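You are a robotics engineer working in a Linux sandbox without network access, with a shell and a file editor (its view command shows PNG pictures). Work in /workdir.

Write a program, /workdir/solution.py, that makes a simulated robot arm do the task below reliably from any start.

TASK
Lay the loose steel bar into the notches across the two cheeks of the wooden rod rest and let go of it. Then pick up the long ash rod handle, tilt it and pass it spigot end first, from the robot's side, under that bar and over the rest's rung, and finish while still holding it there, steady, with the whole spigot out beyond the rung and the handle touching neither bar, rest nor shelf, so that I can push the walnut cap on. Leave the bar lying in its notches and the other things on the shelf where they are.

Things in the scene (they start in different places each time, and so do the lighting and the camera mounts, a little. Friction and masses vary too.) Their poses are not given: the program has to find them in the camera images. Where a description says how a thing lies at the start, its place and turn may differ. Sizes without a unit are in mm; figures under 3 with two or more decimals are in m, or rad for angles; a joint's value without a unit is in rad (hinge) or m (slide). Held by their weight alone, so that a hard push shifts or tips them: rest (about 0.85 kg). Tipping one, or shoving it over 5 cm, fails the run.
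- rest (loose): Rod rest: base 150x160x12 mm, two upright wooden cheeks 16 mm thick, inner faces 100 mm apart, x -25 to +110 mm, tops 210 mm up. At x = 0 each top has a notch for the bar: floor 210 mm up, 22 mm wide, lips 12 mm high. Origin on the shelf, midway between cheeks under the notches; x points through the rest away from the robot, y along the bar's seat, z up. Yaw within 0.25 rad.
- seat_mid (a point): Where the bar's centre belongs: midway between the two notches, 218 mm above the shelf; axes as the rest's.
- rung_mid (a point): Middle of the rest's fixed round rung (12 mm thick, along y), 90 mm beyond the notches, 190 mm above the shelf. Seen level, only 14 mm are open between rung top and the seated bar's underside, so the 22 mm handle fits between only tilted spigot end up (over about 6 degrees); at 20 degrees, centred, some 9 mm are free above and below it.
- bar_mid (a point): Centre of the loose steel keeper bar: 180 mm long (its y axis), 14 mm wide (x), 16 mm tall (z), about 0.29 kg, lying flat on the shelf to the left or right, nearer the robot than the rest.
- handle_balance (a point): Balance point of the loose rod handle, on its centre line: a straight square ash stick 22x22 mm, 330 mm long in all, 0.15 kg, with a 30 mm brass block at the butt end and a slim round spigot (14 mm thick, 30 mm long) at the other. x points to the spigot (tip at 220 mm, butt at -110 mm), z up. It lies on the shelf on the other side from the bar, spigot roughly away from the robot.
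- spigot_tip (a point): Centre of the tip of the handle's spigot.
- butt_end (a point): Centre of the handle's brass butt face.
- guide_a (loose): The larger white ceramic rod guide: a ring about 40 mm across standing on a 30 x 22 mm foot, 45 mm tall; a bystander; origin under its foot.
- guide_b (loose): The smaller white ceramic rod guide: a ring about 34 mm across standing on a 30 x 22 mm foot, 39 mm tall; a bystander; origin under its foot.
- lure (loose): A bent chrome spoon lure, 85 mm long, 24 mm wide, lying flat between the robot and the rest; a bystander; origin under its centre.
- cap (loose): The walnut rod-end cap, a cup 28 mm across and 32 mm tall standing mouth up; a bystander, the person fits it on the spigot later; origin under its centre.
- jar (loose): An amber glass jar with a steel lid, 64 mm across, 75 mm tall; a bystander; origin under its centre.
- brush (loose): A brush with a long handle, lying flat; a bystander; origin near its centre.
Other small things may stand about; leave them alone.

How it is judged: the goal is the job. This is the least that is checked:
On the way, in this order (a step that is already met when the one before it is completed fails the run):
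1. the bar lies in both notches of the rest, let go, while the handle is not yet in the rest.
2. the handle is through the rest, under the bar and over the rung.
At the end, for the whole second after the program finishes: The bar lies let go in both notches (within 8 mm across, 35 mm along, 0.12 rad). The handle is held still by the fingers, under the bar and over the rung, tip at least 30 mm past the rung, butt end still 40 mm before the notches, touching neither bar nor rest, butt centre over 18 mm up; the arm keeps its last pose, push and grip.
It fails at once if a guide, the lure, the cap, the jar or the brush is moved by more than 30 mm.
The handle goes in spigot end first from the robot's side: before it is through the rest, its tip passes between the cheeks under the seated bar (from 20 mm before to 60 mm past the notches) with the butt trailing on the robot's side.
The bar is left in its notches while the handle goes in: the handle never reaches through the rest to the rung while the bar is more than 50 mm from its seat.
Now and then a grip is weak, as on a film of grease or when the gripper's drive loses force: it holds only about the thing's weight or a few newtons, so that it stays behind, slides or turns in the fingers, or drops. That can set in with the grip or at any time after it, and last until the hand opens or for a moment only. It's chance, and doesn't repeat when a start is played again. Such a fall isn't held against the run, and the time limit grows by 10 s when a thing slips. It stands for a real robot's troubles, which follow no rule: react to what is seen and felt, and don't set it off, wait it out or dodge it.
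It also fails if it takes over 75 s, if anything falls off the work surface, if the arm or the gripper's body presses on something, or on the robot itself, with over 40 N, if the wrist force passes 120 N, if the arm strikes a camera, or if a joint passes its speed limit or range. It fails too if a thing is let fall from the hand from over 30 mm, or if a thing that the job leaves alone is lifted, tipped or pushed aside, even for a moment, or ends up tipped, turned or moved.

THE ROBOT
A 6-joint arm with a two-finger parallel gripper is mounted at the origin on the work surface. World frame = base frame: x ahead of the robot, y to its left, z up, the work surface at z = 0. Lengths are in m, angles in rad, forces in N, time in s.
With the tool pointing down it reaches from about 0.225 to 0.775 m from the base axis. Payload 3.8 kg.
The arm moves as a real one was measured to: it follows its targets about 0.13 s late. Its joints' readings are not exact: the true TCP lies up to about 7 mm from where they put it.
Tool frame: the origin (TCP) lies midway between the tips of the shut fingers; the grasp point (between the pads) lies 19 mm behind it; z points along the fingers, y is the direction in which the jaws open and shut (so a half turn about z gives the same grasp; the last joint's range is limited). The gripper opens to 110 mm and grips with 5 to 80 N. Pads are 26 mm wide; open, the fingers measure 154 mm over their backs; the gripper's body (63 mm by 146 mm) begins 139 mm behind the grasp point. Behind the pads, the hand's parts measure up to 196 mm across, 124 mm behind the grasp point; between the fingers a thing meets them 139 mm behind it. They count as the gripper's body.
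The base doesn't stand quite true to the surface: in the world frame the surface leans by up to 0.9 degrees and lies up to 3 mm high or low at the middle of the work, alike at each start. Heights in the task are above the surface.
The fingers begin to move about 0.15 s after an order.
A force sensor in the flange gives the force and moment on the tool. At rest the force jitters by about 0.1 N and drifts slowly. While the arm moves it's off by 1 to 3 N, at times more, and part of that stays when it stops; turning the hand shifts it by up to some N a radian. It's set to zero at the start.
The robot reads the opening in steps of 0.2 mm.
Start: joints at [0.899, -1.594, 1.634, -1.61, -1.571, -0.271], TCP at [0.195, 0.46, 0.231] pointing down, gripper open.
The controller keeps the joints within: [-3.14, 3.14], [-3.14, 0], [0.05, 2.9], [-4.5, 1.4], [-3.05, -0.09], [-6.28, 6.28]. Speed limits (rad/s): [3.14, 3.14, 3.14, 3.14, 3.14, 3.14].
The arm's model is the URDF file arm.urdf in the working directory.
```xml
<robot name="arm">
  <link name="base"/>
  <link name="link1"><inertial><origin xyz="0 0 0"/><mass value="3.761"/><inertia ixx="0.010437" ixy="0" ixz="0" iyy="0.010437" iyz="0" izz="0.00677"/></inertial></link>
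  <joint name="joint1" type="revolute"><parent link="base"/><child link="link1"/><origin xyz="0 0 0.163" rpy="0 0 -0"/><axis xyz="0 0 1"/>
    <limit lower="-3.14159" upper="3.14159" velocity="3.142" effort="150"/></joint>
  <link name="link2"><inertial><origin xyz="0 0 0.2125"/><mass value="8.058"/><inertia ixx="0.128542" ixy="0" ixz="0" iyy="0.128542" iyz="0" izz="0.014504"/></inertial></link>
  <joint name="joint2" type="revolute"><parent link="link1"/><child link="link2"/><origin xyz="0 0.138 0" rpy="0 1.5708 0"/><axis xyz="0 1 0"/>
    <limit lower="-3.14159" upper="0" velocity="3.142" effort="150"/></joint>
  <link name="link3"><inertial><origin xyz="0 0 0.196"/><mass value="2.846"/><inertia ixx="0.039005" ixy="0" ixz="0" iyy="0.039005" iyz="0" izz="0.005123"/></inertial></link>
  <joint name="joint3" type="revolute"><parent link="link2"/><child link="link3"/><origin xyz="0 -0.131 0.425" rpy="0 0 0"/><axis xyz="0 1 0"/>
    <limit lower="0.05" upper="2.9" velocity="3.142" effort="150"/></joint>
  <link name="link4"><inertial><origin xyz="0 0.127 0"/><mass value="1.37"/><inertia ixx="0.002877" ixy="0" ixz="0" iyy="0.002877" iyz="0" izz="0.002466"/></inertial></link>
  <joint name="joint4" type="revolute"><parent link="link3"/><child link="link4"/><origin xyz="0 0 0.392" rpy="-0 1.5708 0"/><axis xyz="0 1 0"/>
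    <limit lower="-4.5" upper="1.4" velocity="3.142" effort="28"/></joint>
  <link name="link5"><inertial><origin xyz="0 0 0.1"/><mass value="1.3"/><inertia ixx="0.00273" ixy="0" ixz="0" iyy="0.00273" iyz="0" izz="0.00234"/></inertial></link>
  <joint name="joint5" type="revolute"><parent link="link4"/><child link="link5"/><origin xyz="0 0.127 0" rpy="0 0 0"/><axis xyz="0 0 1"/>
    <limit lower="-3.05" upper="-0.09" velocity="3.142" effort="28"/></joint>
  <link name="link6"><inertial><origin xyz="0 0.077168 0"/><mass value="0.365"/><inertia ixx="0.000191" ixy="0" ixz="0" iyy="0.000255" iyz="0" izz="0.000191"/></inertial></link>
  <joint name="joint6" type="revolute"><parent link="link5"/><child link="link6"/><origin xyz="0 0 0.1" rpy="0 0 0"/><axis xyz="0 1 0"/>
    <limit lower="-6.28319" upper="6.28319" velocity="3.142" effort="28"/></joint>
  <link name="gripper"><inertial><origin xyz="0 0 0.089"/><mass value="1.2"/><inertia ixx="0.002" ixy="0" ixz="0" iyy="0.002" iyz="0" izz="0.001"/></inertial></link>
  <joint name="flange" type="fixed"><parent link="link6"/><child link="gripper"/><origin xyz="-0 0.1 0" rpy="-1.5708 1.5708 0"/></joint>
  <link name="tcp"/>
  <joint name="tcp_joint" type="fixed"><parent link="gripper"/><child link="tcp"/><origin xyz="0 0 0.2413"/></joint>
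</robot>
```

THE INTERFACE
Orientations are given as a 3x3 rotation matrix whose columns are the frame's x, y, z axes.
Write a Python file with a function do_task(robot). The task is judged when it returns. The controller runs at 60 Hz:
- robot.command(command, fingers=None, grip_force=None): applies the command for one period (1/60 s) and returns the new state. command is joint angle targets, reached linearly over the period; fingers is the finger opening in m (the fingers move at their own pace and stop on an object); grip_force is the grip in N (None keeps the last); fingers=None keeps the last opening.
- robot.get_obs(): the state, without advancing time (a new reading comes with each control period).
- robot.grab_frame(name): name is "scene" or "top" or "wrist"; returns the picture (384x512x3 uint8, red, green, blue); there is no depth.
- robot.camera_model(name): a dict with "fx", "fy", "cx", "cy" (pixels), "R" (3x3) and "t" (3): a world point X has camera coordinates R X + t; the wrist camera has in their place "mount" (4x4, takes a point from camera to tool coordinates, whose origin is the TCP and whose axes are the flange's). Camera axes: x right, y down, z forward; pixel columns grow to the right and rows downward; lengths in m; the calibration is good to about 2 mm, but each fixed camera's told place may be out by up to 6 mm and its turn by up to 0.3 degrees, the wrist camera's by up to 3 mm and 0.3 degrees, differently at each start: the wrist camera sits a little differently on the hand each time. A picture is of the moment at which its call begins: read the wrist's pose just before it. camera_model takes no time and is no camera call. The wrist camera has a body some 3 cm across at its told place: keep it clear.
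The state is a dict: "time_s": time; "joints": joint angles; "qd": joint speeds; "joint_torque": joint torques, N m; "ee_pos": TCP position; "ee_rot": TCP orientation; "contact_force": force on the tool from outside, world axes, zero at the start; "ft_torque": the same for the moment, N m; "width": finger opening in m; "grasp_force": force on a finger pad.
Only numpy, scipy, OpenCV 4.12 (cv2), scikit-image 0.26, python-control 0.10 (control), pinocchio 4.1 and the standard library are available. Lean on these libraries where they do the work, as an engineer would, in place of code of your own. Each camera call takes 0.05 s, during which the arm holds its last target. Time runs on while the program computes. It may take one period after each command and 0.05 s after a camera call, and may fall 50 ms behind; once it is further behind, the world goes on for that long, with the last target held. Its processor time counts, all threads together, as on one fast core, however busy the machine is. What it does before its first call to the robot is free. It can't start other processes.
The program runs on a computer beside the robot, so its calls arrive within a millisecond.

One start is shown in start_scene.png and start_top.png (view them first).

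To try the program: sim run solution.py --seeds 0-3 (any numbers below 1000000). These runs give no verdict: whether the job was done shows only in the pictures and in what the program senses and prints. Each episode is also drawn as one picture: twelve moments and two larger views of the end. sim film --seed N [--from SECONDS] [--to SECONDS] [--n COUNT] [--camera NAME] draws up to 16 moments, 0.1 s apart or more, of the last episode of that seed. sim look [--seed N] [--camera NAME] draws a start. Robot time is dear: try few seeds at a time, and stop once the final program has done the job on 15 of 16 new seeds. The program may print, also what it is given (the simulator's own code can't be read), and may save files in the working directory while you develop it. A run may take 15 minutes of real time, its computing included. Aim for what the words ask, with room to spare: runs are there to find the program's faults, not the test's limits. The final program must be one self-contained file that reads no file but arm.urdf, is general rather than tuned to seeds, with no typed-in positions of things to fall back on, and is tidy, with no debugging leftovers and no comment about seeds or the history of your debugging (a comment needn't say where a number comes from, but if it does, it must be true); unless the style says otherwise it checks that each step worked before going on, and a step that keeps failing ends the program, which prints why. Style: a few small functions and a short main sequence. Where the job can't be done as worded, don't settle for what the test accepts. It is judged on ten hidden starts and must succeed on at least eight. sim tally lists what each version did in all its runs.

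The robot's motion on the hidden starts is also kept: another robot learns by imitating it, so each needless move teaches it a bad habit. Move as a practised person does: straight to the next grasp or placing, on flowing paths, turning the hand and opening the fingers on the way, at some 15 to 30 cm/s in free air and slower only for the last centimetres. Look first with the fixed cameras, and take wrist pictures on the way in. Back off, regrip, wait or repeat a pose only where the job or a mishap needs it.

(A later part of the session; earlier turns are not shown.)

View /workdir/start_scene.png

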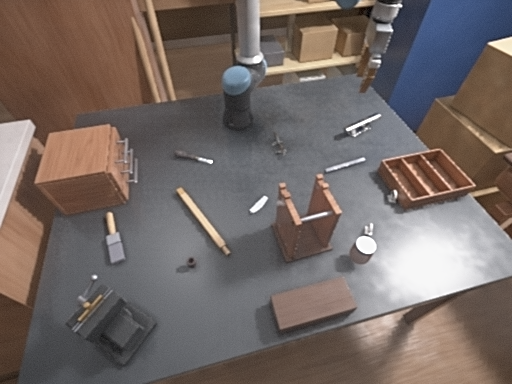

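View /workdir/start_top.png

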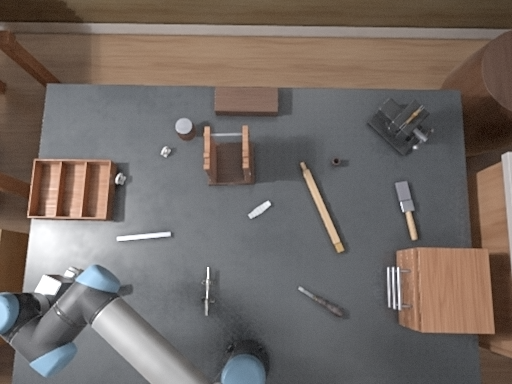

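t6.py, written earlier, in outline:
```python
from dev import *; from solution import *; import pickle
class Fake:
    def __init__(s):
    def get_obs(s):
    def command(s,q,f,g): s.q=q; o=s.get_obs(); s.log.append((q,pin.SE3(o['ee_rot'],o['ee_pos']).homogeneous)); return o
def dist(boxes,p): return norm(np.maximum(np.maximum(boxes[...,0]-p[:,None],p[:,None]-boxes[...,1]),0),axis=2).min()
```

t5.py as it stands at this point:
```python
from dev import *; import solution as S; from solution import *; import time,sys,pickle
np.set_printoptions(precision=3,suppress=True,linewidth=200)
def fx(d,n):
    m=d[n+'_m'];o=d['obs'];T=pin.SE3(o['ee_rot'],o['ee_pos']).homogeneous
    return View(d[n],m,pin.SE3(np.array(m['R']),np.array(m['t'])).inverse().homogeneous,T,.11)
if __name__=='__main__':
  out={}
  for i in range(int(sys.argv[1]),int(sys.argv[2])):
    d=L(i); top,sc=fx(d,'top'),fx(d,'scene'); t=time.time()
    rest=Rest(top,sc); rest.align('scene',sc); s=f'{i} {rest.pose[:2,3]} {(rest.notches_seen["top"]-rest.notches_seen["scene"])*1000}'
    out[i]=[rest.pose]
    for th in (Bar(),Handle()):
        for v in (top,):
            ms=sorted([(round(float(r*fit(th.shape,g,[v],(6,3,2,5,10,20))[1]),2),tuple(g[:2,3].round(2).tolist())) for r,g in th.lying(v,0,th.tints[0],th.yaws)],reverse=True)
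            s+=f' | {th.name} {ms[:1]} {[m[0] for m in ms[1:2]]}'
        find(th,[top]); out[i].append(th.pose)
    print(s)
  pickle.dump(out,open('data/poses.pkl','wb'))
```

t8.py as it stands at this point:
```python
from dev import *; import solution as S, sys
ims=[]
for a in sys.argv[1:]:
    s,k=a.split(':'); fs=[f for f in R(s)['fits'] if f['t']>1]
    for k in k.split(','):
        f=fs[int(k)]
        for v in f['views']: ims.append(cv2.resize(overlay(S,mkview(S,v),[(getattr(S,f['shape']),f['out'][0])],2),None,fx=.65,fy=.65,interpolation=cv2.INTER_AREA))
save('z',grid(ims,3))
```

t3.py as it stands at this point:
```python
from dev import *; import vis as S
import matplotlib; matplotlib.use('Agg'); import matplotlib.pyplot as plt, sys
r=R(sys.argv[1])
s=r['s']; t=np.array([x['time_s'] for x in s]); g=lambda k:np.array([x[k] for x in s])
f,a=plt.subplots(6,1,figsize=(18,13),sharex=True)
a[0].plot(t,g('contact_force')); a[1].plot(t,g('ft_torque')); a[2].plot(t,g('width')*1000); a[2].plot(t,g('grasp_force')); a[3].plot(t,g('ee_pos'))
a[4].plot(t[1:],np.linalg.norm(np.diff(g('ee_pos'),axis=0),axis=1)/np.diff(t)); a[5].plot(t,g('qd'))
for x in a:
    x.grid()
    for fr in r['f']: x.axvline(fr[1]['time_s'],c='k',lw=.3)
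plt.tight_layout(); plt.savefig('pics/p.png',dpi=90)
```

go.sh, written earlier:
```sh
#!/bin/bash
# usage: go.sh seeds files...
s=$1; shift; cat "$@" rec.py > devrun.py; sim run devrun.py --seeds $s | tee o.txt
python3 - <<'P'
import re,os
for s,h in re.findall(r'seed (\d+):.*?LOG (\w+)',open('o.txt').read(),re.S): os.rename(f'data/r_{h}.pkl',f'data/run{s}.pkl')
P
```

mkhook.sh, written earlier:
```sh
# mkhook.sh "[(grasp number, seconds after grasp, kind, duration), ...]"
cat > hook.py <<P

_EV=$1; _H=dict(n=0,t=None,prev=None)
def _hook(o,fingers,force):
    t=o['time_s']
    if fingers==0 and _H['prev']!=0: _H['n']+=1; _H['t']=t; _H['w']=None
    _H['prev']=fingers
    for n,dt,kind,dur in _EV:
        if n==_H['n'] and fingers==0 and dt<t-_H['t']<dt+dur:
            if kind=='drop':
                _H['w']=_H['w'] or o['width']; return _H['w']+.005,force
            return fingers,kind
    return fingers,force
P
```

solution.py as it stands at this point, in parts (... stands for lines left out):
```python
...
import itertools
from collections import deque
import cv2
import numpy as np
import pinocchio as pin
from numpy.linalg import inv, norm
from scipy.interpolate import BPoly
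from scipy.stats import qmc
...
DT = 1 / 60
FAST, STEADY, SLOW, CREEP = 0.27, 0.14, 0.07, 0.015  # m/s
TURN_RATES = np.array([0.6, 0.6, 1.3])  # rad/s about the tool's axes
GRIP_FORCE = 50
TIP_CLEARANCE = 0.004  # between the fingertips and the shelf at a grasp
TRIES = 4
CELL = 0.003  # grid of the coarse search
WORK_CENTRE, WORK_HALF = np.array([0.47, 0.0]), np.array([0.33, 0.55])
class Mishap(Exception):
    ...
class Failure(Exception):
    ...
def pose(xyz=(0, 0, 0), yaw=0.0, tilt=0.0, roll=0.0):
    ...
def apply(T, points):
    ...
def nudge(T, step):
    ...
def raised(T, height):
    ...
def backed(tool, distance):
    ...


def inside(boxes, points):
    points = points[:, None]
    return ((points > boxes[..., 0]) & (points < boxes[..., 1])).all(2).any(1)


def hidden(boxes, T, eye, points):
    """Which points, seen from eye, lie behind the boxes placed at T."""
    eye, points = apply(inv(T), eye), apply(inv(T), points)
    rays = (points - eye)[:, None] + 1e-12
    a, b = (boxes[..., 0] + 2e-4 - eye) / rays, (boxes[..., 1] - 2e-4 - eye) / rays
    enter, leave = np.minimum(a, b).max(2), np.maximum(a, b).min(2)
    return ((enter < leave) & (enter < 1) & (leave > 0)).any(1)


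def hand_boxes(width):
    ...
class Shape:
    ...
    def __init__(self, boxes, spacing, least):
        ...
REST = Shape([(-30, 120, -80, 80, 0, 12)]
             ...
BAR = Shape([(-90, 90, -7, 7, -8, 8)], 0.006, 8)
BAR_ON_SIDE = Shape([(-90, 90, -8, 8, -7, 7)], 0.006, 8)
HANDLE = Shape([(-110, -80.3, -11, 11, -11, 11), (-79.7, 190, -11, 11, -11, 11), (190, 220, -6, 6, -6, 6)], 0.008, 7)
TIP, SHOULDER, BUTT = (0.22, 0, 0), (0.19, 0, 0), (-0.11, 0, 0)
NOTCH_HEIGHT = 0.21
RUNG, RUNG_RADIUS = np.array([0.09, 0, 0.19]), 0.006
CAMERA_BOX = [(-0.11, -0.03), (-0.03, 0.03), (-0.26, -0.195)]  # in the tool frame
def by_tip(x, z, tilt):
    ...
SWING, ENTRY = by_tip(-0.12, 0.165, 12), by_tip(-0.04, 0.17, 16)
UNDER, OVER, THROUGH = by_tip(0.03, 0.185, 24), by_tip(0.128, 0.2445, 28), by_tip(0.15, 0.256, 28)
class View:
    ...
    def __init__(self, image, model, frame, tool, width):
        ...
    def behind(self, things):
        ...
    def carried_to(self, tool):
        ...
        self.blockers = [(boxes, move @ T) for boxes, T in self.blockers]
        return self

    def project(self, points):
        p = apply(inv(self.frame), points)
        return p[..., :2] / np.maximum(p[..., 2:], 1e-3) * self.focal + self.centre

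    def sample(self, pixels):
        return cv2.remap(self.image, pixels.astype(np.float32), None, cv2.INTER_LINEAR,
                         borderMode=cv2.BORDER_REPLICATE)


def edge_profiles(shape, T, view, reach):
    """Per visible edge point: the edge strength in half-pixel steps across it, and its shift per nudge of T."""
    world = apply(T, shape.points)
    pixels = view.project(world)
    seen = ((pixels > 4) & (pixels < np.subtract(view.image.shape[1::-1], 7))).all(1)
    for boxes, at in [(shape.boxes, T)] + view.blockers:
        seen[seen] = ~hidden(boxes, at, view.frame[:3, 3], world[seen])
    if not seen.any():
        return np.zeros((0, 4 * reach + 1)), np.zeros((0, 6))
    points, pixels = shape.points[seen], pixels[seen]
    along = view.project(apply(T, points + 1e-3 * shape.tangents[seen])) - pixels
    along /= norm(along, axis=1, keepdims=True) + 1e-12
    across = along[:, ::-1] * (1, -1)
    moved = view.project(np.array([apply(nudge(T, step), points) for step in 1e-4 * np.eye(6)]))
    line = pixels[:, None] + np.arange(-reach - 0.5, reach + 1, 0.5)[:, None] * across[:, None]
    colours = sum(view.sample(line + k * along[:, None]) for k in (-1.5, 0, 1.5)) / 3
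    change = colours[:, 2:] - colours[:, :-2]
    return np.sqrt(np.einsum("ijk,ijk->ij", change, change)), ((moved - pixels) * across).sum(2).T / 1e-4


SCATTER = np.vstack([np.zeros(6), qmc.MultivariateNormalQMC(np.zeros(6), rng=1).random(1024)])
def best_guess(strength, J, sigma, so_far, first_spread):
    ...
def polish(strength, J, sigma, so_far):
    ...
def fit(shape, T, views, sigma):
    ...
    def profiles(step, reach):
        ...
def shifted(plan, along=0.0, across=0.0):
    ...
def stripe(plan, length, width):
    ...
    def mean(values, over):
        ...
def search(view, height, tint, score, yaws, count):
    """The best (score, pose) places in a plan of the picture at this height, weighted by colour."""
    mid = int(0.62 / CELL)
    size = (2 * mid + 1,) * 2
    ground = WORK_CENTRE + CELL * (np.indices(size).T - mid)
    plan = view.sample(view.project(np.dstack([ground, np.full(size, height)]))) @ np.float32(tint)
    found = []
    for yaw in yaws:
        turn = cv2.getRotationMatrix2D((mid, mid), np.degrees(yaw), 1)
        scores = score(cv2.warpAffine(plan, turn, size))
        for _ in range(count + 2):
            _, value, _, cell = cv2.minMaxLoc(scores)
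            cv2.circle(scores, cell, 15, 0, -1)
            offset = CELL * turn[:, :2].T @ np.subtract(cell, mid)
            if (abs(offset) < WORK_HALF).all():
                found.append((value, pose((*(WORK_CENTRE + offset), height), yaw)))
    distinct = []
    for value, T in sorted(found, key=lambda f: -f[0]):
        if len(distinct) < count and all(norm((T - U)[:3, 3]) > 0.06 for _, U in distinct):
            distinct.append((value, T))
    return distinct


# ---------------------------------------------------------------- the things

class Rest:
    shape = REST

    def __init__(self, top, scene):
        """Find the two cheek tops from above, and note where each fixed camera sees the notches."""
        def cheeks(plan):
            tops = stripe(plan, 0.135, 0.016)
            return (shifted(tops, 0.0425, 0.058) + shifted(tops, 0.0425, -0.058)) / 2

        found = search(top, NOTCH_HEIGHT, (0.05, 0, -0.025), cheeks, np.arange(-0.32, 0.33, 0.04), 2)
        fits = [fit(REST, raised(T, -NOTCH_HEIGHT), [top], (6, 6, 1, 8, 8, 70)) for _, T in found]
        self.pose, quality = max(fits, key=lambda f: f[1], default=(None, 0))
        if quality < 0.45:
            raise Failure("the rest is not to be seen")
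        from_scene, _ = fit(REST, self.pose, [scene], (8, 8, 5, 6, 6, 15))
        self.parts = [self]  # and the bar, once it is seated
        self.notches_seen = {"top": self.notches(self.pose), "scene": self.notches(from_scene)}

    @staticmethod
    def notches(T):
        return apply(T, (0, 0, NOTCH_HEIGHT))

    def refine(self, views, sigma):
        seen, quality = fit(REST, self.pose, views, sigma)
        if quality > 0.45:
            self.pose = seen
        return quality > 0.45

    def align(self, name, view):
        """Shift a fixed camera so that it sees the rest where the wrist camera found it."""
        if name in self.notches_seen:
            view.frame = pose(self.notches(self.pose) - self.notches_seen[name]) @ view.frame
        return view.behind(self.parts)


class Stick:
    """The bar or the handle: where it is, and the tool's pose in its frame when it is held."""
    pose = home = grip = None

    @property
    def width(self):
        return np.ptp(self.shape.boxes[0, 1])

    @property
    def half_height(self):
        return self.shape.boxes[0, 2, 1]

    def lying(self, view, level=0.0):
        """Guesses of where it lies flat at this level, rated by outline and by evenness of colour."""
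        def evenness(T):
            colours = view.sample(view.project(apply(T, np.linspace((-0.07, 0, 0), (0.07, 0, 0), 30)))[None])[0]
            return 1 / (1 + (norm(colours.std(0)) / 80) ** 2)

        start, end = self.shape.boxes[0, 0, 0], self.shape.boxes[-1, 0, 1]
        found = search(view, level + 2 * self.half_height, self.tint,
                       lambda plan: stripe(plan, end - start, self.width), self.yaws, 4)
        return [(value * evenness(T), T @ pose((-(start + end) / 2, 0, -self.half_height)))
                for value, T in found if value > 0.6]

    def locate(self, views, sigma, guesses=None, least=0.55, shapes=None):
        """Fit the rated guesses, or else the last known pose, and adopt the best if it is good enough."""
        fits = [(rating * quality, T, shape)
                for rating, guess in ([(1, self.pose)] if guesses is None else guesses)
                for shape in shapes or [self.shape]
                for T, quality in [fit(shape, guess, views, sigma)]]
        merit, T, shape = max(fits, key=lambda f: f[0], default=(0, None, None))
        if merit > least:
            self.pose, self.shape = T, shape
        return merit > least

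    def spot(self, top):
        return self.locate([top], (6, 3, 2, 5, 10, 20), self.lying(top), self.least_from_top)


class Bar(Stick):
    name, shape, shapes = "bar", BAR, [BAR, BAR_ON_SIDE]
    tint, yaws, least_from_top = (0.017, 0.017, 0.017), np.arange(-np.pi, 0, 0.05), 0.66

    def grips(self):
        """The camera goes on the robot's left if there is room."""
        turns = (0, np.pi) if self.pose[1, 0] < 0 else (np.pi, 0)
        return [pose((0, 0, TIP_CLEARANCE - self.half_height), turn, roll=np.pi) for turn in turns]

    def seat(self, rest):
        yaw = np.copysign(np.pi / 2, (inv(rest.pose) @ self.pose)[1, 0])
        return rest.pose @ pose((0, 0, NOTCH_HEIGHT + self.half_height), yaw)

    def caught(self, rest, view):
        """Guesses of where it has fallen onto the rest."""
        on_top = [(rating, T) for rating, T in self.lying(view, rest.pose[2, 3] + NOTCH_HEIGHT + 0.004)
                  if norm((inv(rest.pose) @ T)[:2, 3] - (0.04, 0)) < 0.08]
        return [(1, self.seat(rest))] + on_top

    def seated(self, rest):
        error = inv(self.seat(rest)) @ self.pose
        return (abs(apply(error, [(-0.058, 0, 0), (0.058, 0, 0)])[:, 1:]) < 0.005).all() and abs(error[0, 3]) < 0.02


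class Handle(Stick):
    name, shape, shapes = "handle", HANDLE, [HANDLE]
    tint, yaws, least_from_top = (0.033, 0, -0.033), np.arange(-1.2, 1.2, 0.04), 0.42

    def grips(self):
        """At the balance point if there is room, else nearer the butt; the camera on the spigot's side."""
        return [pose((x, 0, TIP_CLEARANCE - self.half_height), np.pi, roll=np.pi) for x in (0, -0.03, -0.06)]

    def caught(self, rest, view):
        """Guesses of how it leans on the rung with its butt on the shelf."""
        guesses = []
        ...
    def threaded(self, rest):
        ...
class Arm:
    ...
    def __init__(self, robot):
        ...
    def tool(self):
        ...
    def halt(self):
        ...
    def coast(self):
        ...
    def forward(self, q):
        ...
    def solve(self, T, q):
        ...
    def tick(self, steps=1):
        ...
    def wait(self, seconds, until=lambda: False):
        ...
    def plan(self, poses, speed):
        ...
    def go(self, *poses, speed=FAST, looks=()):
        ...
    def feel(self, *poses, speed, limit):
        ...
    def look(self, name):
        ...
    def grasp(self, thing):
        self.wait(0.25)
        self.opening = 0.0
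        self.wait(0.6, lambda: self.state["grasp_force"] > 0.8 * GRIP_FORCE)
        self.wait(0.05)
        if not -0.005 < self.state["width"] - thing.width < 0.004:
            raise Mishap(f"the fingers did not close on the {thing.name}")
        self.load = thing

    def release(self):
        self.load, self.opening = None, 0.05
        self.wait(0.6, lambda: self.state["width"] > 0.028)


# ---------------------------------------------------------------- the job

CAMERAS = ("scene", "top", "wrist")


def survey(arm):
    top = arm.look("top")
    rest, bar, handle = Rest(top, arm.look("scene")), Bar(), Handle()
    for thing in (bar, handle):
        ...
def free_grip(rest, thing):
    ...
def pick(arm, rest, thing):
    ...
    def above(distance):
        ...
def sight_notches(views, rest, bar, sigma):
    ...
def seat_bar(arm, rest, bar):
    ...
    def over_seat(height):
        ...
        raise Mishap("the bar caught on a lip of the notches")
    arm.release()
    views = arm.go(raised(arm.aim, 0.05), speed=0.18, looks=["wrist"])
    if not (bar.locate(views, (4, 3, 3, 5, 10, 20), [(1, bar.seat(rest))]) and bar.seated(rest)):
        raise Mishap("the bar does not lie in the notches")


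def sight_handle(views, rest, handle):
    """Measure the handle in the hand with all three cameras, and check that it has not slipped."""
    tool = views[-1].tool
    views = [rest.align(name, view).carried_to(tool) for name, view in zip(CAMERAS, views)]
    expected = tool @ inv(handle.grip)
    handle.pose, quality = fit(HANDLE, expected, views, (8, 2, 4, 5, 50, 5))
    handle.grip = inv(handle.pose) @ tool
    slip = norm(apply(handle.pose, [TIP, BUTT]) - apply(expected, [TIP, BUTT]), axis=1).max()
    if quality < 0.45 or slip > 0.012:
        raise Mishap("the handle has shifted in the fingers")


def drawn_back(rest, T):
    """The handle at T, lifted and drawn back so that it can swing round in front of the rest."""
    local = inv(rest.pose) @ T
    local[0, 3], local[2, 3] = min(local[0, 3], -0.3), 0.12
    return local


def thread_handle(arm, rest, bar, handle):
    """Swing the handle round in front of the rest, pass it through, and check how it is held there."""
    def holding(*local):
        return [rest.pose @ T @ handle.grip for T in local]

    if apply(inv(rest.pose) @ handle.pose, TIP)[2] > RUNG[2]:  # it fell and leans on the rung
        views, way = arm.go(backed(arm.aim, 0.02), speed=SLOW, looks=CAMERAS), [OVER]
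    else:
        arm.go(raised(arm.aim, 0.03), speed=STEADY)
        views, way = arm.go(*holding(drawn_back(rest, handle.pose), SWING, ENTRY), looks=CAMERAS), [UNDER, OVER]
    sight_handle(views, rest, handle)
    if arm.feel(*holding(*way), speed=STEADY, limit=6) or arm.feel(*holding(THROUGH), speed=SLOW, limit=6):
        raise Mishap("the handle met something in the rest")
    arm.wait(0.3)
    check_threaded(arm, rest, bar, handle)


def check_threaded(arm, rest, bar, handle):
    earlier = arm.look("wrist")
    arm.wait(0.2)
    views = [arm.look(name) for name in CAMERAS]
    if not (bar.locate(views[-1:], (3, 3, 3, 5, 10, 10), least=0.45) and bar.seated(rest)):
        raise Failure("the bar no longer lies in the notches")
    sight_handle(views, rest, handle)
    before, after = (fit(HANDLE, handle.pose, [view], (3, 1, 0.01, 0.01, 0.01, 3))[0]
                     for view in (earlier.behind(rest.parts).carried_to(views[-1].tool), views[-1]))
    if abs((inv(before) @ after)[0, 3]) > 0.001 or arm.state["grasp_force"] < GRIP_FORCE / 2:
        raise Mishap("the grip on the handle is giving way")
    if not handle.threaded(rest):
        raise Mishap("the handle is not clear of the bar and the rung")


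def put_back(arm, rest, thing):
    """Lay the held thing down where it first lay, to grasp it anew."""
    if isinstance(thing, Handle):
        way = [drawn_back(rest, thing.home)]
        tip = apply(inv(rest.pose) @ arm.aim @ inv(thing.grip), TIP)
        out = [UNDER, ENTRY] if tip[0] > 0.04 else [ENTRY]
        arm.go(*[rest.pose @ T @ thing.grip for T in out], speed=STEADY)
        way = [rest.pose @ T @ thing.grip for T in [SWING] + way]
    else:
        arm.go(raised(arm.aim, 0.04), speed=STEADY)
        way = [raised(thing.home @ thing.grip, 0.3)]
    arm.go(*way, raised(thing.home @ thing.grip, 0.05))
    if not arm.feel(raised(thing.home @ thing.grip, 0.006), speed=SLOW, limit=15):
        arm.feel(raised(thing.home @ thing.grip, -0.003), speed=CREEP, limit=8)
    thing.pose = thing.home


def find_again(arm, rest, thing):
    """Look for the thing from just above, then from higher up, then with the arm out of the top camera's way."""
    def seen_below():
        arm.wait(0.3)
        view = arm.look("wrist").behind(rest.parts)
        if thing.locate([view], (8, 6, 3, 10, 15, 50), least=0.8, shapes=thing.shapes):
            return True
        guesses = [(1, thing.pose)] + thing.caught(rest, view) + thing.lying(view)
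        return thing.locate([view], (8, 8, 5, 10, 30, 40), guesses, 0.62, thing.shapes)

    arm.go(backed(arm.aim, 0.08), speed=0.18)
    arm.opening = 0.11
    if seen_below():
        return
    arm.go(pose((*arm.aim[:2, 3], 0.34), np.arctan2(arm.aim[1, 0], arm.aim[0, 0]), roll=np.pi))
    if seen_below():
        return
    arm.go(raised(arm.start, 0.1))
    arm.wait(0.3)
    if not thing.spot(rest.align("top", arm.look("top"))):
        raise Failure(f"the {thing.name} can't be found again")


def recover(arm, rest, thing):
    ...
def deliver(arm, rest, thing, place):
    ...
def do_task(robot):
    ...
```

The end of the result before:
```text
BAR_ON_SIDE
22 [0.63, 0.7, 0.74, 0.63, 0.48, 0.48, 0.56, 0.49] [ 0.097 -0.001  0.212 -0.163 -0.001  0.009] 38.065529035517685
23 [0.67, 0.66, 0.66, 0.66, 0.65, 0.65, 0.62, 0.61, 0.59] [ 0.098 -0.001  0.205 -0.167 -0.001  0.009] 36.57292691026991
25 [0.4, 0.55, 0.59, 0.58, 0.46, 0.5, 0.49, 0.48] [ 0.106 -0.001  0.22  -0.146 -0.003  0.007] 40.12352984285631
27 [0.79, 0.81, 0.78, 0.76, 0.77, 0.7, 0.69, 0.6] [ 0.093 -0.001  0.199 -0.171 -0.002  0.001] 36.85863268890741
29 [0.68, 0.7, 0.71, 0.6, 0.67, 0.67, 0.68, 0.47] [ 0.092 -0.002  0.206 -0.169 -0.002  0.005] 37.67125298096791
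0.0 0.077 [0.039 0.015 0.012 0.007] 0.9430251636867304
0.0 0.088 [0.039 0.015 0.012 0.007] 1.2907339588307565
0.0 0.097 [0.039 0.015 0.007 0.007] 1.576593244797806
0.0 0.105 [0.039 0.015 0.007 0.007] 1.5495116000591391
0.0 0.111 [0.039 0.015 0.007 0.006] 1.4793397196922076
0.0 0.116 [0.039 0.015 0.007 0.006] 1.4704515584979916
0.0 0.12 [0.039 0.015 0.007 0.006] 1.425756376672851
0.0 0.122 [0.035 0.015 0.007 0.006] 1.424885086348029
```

```bash
cd /workdir; cat > ed.py <<'E'
s=open('solution.py').read()
def rep(a,b):
    global s
    assert s.count(a)==1,a
    s=s.replace(a,b)
def between(a,b,new):
    global s
    i=s.index(a); j=s.index(b,i); s=s[:i]+new+s[j:]
def done(): open('solution.py','w').write(s)
E
python3 - <<'E'
from ed import *
between("    def seen_below","    arm.go(backed(arm.aim, 0.08)",'''    def seen_below():
        arm.wait(0.3)
        views = [rest.align(name, arm.look(name)) for name in thing.cameras]
        if thing.locate(views[:1], (8, 6, 3, 10, 15, 50), least=0.8, shapes=thing.shapes):
            return True
        guesses = [(1, thing.pose)] + thing.caught(rest, views[0]) + thing.lying(views[0])
        return thing.locate(views, (8, 8, 5, 10, 30, 40), guesses, shapes=thing.shapes)

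''')
rep('''np.arange(-np.pi, 0, 0.05), 0.66
''','''np.arange(-np.pi, 0, 0.05), 0.66
    cameras = ["wrist"]
''')
rep('''np.arange(-1.2, 1.2, 0.04), 0.42
''','''np.arange(-1.2, 1.2, 0.04), 0.42
    cameras = ["wrist", "scene"]  # from above alone, a leaning handle looks much like a lying one
''')
rep('''        return [pose((x, 0, TIP_CLEARANCE - self.half_height), np.pi, roll=np.pi) for x in (0, -0.03, -0.06)]
''','''        depth = 0.015 if self.leaning else self.half_height - TIP_CLEARANCE
        return [pose((x, 0, -depth), np.pi, roll=np.pi) for x in (0, -0.03, -0.06)]
''')
rep('''    def grips(self):
        """At the balance''','''    @property
    def leaning(self):
        return self.pose[2, 0] > 0.5

    def grips(self):
        """At the balance''')
rep('''    if apply(inv(rest.pose) @ handle.pose, TIP)[2] > RUNG[2]:  # it fell and leans on the rung
        views, way = arm.go(backed(arm.aim, 0.02)''','''    if handle.leaning:  # it has fallen onto the rung, and only needs lifting off it
        views, way = arm.go(backed(arm.aim, 0.025)''')
done()
E
cat > t12.py <<'E'
from t6 import *; import solution as S; from t5 import fx
r=R(904); fs=[f for f in r['fits'] if f['t']>1]; F=r['f']
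def fv(fr): return fx({fr[0]:fr[3],fr[0]+'_m':fr[2],'obs':fr[1]},fr[0])
rest=Rest(fv(F[0]),fv(F[1]));rest.pose=[f for f in fs if f['shape']=='REST'][-1]['out'][0]
bar=Bar(); bar.pose=fs[18]['out'][0];rest.parts=[rest,bar]
sc=rest.align('scene',fv([f for f in F if f[0]=='scene' and 26<f[1]['time_s']<27][0]))
h=Handle()
for k in (22,23,25,27,29):
    v=mkview(S,fs[k]['views'][-1]); v.behind([bar])
    o=[fit(HANDLE,g,[v,sc],(8,8,5,10,30,40)) for _,g in h.caught(rest,v)+h.lying(v)]
    T,q=max(o,key=lambda f:f[1]); l=inv(rest.pose)@T
    print(k,[round(float(x[1]),2) for x in o],apply(l,[TIP,BUTT]).ravel(),np.degrees(np.arcsin(l[2,0])))
E
python3 t12.py; sh mkhook.sh "[(1,2.2,'drop',.25),(3,3.8,'drop',.3),(2,3.8,'drop',.3)]"; ./go.sh 5 solution.py hook.py
```

```text
22 [0.57, 0.72, 0.78, 0.55, 0.58, 0.42, 0.42, 0.4] [ 0.098 -0.001  0.211 -0.164 -0.001  0.01 ] 37.66610990001537
23 [0.75, 0.75, 0.76, 0.63, 0.61, 0.44, 0.43, 0.35, 0.44] [ 0.097 -0.001  0.21  -0.166 -0.001  0.01 ] 37.19645826526166
25 [0.7, 0.71, 0.73, 0.59, 0.59, 0.47, 0.43, 0.39] [ 0.097 -0.001  0.211 -0.165 -0.001  0.01 ] 37.36193840764726
27 [0.78, 0.78, 0.78, 0.65, 0.51, 0.5, 0.46, 0.43] [ 0.097 -0.     0.209 -0.166 -0.002  0.01 ] 37.10254682023547
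29 [0.77, 0.77, 0.78, 0.66, 0.52, 0.41, 0.43, 0.35] [ 0.099 -0.002  0.213 -0.164 -0.002  0.014] 37.08649772664059
seed 5: ran (28.62 s, 1.18 s of it while the program computed)
  peaks (forces smoothed over 0.04 s; joint_speed as a share of its limit): {'wrist_N': 8.75, 'joint_speed': 0.53}
  printed:
     3.62 BAR     n1 q0.94 [4.8 3.3 2.1] [ 0. -1.  5.] z10.2 cpu35
     4.11 BAR     n2 q0.90 [-2.8 -0.1  3.1] [-1. -6.  2.] z13.3 cpu51
     7.16 BAR     n1 q0.94 [-0.2  0.6 -0.9] [ 0. -0. -3.] z274.8 cpu23
     7.16 REST    n1 q0.74 [7.8 1.2 0.5] [-13. -10. -11.] z0.4 cpu55
    Trying again: the bar slipped out of the fingers.
     8.49 BAR     n1 q0.00 [-6.1 -0.6 -0.2] [-0.  0.  9.] z274.5 cpu21
     8.49 BAR_ON_SIDE n1 q0.00 [-10.7  -1.4  -0.4] [ -0.  -0. -33.] z274.3 cpu19
     8.49 BAR     n1 q0.01 [15.5 -2.6  3.8] [ 0. -4.  9.] z278.7 cpu28
     8.49 BAR_ON_SIDE n1 q0.00 [-5.4 -2.5 -1.2] [-0.  3. -7.] z273.6 cpu23
     8.49 BAR     n1 q0.28 [  9.5 -16.3  -0.3] [-0.  1.  5.] z218.1 cpu28
     8.49 BAR_ON_SIDE n1 q0.15 [ -0.8 -13.    0.9] [  0.  -2. -14.] z219.1 cpu23
     8.49 BAR     n1 q0.43 [ 3.8  1.6 -2.9] [ -5.  12. -23.] z5.1 cpu31
     8.49 BAR_ON_SIDE n1 q0.66 [ 4.9  1.7 -3.7] [ -3.  16. -15.] z4.3 cpu27
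     8.49 BAR     n1 q0.52 [-3.6  0.5 -1. ] [  1.   6. -22.] z7.0 cpu23
     8.49 BAR_ON_SIDE n1 q0.52 [-5.4  1.5 -1.3] [  1.   7. -23.] z6.7 cpu20
     8.49 BAR     n1 q0.00 [0. 0. 0.] [ 0. -0.  0.] z8.0 cpu0
     8.49 BAR_ON_SIDE n1 q0.00 [0. 0. 0.] [ 0. -0.  0.] z8.0 cpu3
     8.49 BAR     n1 q0.52 [-7.9 -8.   2.3] [ 1.  4. -2.] z10.3 cpu19
     8.49 BAR_ON_SIDE n1 q0.72 [-4.8  2.6 -0.5] [-0.  6.  5.] z7.5 cpu19
    10.14 BAR_ON_SIDE n1 q1.00 [-0.5  2.1  6.5] [ 0. -3.  9.] z10.8 cpu36
    10.61 BAR_ON_SIDE n2 q0.98 [ 0.2 -0.3 -0.4] [-0. -3. -0.] z10.4 cpu50
    13.18 BAR_ON_SIDE n1 q0.96 [ 0.4  0.4 -1.4] [-0.  0. -2.] z258.2 cpu17
    13.18 REST    n1 q0.74 [1.4 0.4 0.1] [0. 1. 3.] z0.5 cpu55
    13.54 BAR_ON_SIDE n1 q0.93 [ 0.3 -0.  -0.2] [-0.  0. -1.] z274.5 cpu27
    13.54 REST    n2 q0.68 [-0.5  0.3  0.6] [0. 1. 1.] z1.1 cpu148
    14.93 BAR_ON_SIDE n1 q0.86 [-0.   0.5 -1.2] [-1.  1.  7.] z216.9 cpu38
    16.51 HANDLE  n1 q0.91 [ 5.6  3.6 -1.2] [-1. -5. -3.] z8.8 cpu40
    17.01 HANDLE  n2 q0.89 [ 0.7 -0.2 -2.5] [ 2. -2.  0.] z6.3 cpu70
    19.73 HANDLE  n3 q0.66 [-1.1  5.9 -1.1] [ 1. -2.  1.] z110.0 cpu83
    Trying again: the handle slipped out of the fingers.
    23.23 HANDLE  n1 q0.00 [0.  1.  0.1] [-0. -0. 13.] z110.1 cpu10
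    23.23 HANDLE  n2 q0.07 [-7.1  6.1  6.2] [-0. 16. -6.] z114.8 cpu59
    23.23 HANDLE  n2 q0.59 [ 12.1 -15.9  -4.9] [  3. -27.  44.] z77.7 cpu70
    23.23 HANDLE  n2 q0.67 [  5.6 -15.4   1.3] [ 5.  3. 44.] z81.9 cpu62
    23.23 HANDLE  n2 q0.62 [ -7.1 -15.4   6.9] [ 4. 31. 44.] z80.9 cpu63
    23.23 HANDLE  n2 q0.53 [ -9.2 -15.1   4.5] [ 3. 15. 43.] z80.1 cpu59
    23.23 HANDLE  n2 q0.45 [-18.5 -14.9   8. ] [ 2. 32. 40.] z78.3 cpu55
    23.23 HANDLE  n2 q0.49 [  3.7 -13.5   2.5] [  0. -18.  38.] z92.4 cpu51
    23.23 HANDLE  n2 q0.49 [ -2.3 -13.4   5.9] [-0.  5. 37.] z92.6 cpu51
    23.23 HANDLE  n2 q0.46 [ -7.3 -13.2   0.2] [  0. -12.  34.] z87.2 cpu47
    23.81 HANDLE  n1 q0.80 [-0.2 -0.1 -5. ] [ 6. -4.  1.] z77.8 cpu31
    24.32 HANDLE  n2 q0.76 [-0.  -0.1  0.2] [ 5. -0. -1.] z78.0 cpu91
    25.61 HANDLE  n3 q0.65 [-1.3  4.7  1.9] [ 0. 22.  2.] z79.9 cpu111
    27.14 BAR_ON_SIDE n1 q0.72 [3.3 2.7 2.1] [ 2. -2. -5.] z219.1 cpu37
    27.14 HANDLE  n3 q0.72 [-0.3  0.2 -1.9] [  0. -15.  -2.] z151.5 cpu102
    27.14 HANDLE  n1 q0.75 [ 0.  -5.2  0. ] [ 0. -0. -2.] z151.6 cpu19
    27.14 HANDLE  n1 q0.68 [ 0.  -5.2  0. ] [ 0. -0. -2.] z151.6 cpu19
    Done: the bar lies in its notches and the handle is held through the rest.
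    LOG 2174579940
seed 5 drawn, picture: /workdir/pics/film_46_5.png
1 run
```

```bash
cd /workdir; cp data/run5.pkl data/run905.pkl; python3 t8.py 5:11,13,17,18,42; python3 t3.py 5
```

View /workdir/pics/z.png

View /workdir/pics/film_46_5.png

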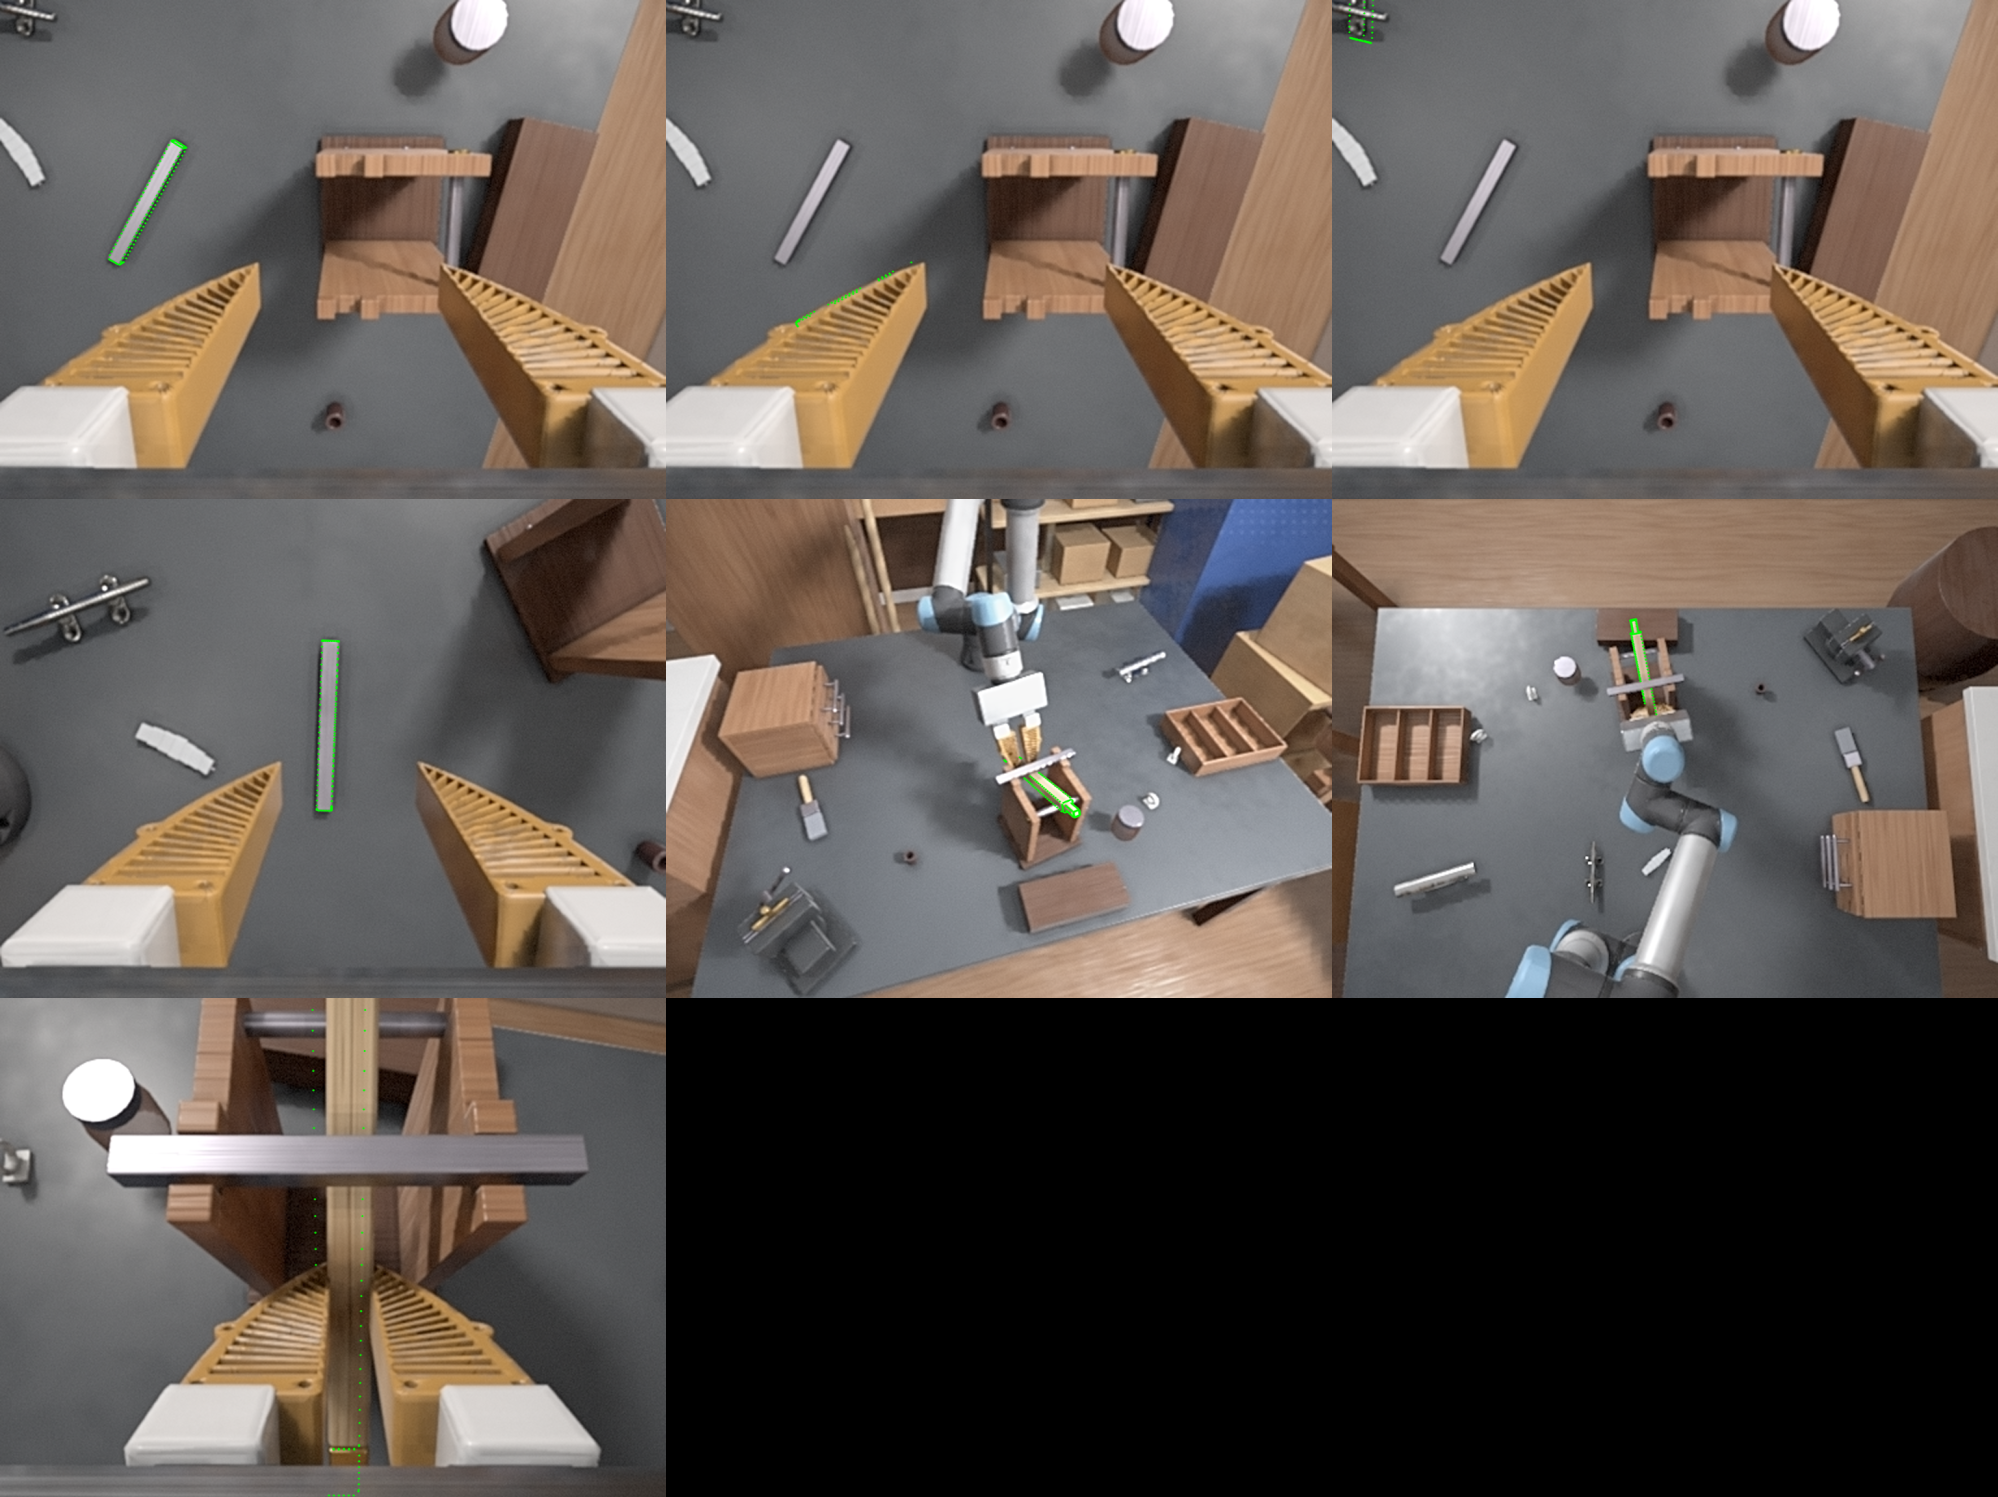

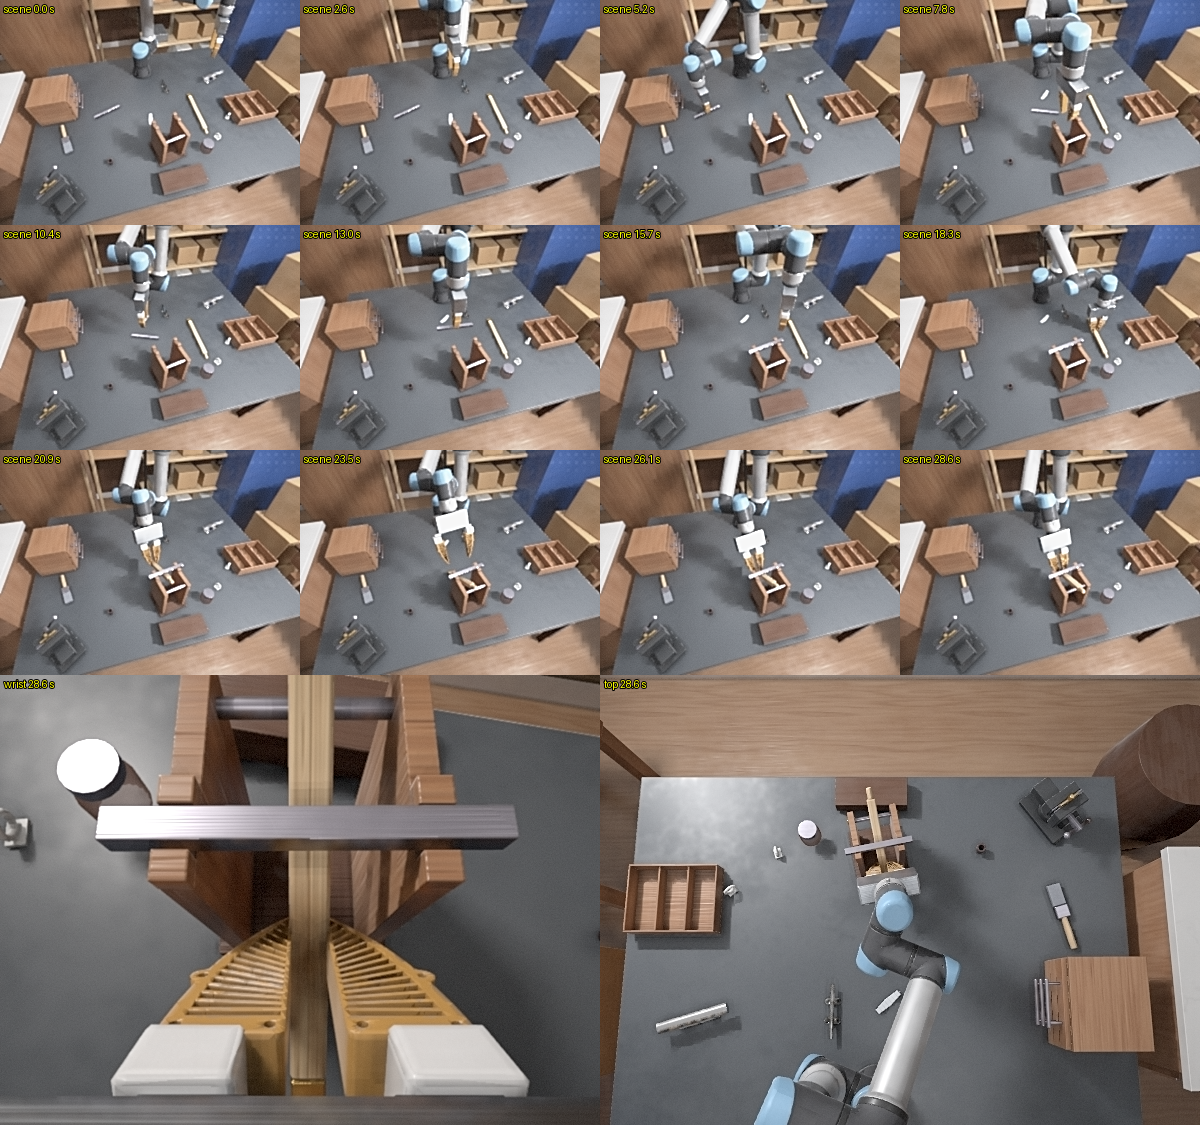

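```bash
cd /workdir; cat > t13.py <<'E'
from t6 import *; import solution as S,sys
for s in sys.argv[1:]:
    for f in R(s)['fits']:
        if f['shape']=='HANDLE' and len(f['views'])==3:
            vs=[mkview(S,v) for v in f['views']]; o=''
            for use,sg in ((vs,(8,2,4,5,50,5)),(vs[:2],(8,3,2,3,40,5)),(vs[:2],(8,3,1,3,40,5))):
                T,q=fit(HANDLE,f['T'],use,sg); D=inv(f['T'])@T
                o+=' | %s %s q%.2f'%(np.round(D[:3,3]*1000,1),np.round((apply(D,TIP)-TIP)*1000,1),q)
            print(s,round(f['t']),o)
E
python3 t13.py 1 2 3 904 905
```

```text
1 12  | [-0.6  2.3 -0.9] [-0.6  2.4 -0. ] q0.71 | [-0.9  2.8  0.4] [-0.9  2.5 -0.2] q0.73 | [-0.8  2.9  0.1] [-0.8  2.5 -0.1] q0.73
1 14  | [-3.7 -0.2  1.2] [-3.8 -0.9 -1. ] q0.68 | [ 0.7 -1.5  2.7] [ 0.7 -2.6  1.2] q0.84 | [-0.7 -1.   1.4] [-0.8 -2.5  1. ] q0.77
2 13  | [1.9 1.2 2.8] [1.9 1.4 2.2] q0.72 | [ 2.5  1.7 -0.1] [2.5 1.6 3. ] q0.76 | [ 2.7  1.7 -0. ] [2.6 1.8 2.3] q0.75
2 16  | [-1.5 -1.4 -1.6] [-1.5 -1.8 -0.5] q0.79 | [-1.6 -1.4 -0.7] [-1.6 -2.4 -0.2] q0.76 | [-1.5 -1.6 -0.4] [-1.5 -2.4 -0.1] q0.78
3 11  | [-0.3  2.5  0. ] [-0.3  3.6 -0.3] q0.78 | [-1.7  3.4  0.2] [-1.7  3.9 -1.5] q0.83 | [-1.7  3.4  0.1] [-1.7  3.8 -1.6] q0.83
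3 14  | [ 0.  -1.7 -0.6] [ 0.  -1.2 -0.9] q0.75 | [-0.2 -1.4 -0.7] [-0.2 -0.9 -1.2] q0.83 | [-0.2 -1.5 -0.3] [-0.2 -0.9 -1.2] q0.83
904 20  | [-1.4  2.2  1.7] [-1.4  3.1  6.2] q0.71 | [-2.2  4.   1.4] [-2.2  4.4 -0.7] q0.83 | [-2.   4.1  0.3] [-2.   4.4 -0.6] q0.82
904 33  | [ 9.2 -0.4 -0.9] [ 9.2 -0.6 -1.8] q0.17 | [ 9.5 -2.6 -0.3] [ 9.5 -2.6 -2. ] q0.18 | [ 9.6 -2.7 -0.1] [ 9.6 -2.7 -1.9] q0.18
904 41  | [-1.8  2.2  0.2] [-1.8  3.   2.8] q0.76 | [-2.5  4.   0.9] [-2.5  4.  -1.1] q0.86 | [-2.5  4.   0.3] [-2.5  4.  -1.2] q0.87
905 20  | [-1.1  5.9 -1.1] [-1.1  6.1 -0.8] q0.66 | [-0.9  6.4 -1.5] [-0.9  6.2 -0.8] q0.81 | [-1.1  6.4 -0.5] [-1.1  6.2 -1. ] q0.79
905 26  | [-1.3  4.7  1.9] [-1.4  5.1 -3. ] q0.65 | [-0.6  5.4  0. ] [-0.6  5.  -2.3] q0.76 | [-0.6  5.4  0. ] [-0.6  5.  -2.3] q0.75
905 27  | [-0.3  0.2 -1.9] [-0.3 -0.3  1.4] q0.72 | [-0.3  0.  -1.3] [-0.3 -0.3  1.4] q0.83 | [-0.3 -0.  -0.4] [-0.3 -0.3  1.3] q0.84
```

```bash
cd /workdir; python3 - <<'E'
from ed import *
rep('''    def sample(self, pixels):''','''    def sees(self, points, more_blockers=()):
        pixels = self.project(points)
        seen = ((pixels > 4) & (pixels < np.subtract(self.image.shape[1::-1], 7))).all(1)
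        for boxes, T in (*more_blockers, *self.blockers):
            seen[seen] = ~hidden(boxes, T, self.frame[:3, 3], points[seen])
        return seen

    def sample(self, pixels):''')
between("    world = apply(T, shape.points)","    if not seen.any()","    seen = view.sees(apply(T, shape.points), [(shape.boxes, T)])\n")
rep("    points, pixels = shape.points[seen], pixels[seen]\n","    points = shape.points[seen]\n    pixels = view.project(apply(T, points))\n")
between('        """Guesses of where it lies flat',"        start, end",'''        """Guesses of where it lies flat at this level, rated by outline, visibility and evenness of colour."""
        def plausibility(T):
            line = apply(T, np.linspace((-0.07, 0, 0), (0.07, 0, 0), 30))
            colours = view.sample(view.project(line)[None])[0]
            return min(view.sees(line).mean() + 0.2, 1) / (1 + (norm(colours.std(0)) / 80) ** 2)

''')
rep("value * evenness(T)","value * plausibility(T)")
rep('CAMERAS = ("scene", "top", "wrist")','FIXED_CAMERAS = ("scene", "top")')
between("def sight_handle","def drawn_back",'''def sight_handle(arm, views, rest, handle):
    """Measure the held handle against the rest with the fixed cameras, and check that it has not slipped."""
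    tool = views[-1].tool
    views = [rest.align(name, view).carried_to(tool) for name, view in zip(FIXED_CAMERAS, views)]
    expected = tool @ inv(handle.grip)
    handle.pose, quality = fit(HANDLE, expected, views, (8, 4, 2, 3, 50, 5))
    slip = apply(inv(expected) @ handle.pose, TIP) - TIP
    if quality > 0.5:
        handle.grip = inv(handle.pose) @ tool
    if quality <= 0.5 or np.hypot(slip[0], slip[2]) > 0.012:
        raise Mishap("the handle has shifted in the fingers")
    if arm.state["grasp_force"] < GRIP_FORCE / 2:
        raise Mishap("the grip on the handle has gone weak")


''')
between("    if handle.leaning:  #","    if arm.feel(*holding(*way)",'''    if handle.leaning:  # it has fallen onto the rung, and only needs lifting off it
        views = arm.go(backed(arm.aim, 0.025), speed=SLOW, looks=FIXED_CAMERAS)
        way = [OVER]
    else:
        arm.go(raised(arm.aim, 0.03), speed=STEADY)
        views = arm.go(*holding(drawn_back(rest, handle.pose), SWING, ENTRY), looks=FIXED_CAMERAS)
        way = [UNDER, OVER]
    sight_handle(arm, views, rest, handle)
''')
between("def check_threaded","def put_back",'''def check_threaded(arm, rest, bar, handle):
    """The bar is still seated, and the handle is held in its place and does not creep."""
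    def slide(view):
        held = view.tool @ inv(handle.grip)
        return (inv(held) @ fit(HANDLE, held, [view], (3, 4, 0.01, 0.01, 0.01, 3))[0])[0, 3]

    before = arm.look("wrist").behind(rest.parts)
    if not (bar.locate([before], (3, 3, 3, 5, 10, 10), least=0.45) and bar.seated(rest)):
        raise Failure("the bar no longer lies in the notches")
    sight_handle(arm, [arm.look(name) for name in FIXED_CAMERAS], rest, handle)
    if not handle.threaded(rest):
        raise Mishap("the handle is not clear of the bar and the rung")
    if abs(slide(arm.look("wrist").behind(rest.parts)) - slide(before)) > 0.001:
        raise Mishap("the handle is creeping in the fingers")


''')
rep('''        self.load = thing
''','''        if self.state["grasp_force"] < GRIP_FORCE / 2:
            raise Mishap(f"the grip on the {thing.name} is weak")
        self.load = thing
''')
done()
E
grep -n "def hidden" -A8 solution.py | head -12
```

```text
65:def hidden(boxes, T, eye, points):
66-    """Which points, seen from eye, lie behind the boxes placed at T."""
67-    eye, points = apply(inv(T), eye), apply(inv(T), points)
68-    rays = (points - eye)[:, None] + 1e-12
69-    a, b = (boxes[..., 0] + 2e-4 - eye) / rays, (boxes[..., 1] - 2e-4 - eye) / rays
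70-    enter, leave = np.minimum(a, b).max(2), np.maximum(a, b).min(2)
71-    return ((enter < leave) & (enter < 1) & (leave > 0)).any(1)
72-
73-
```

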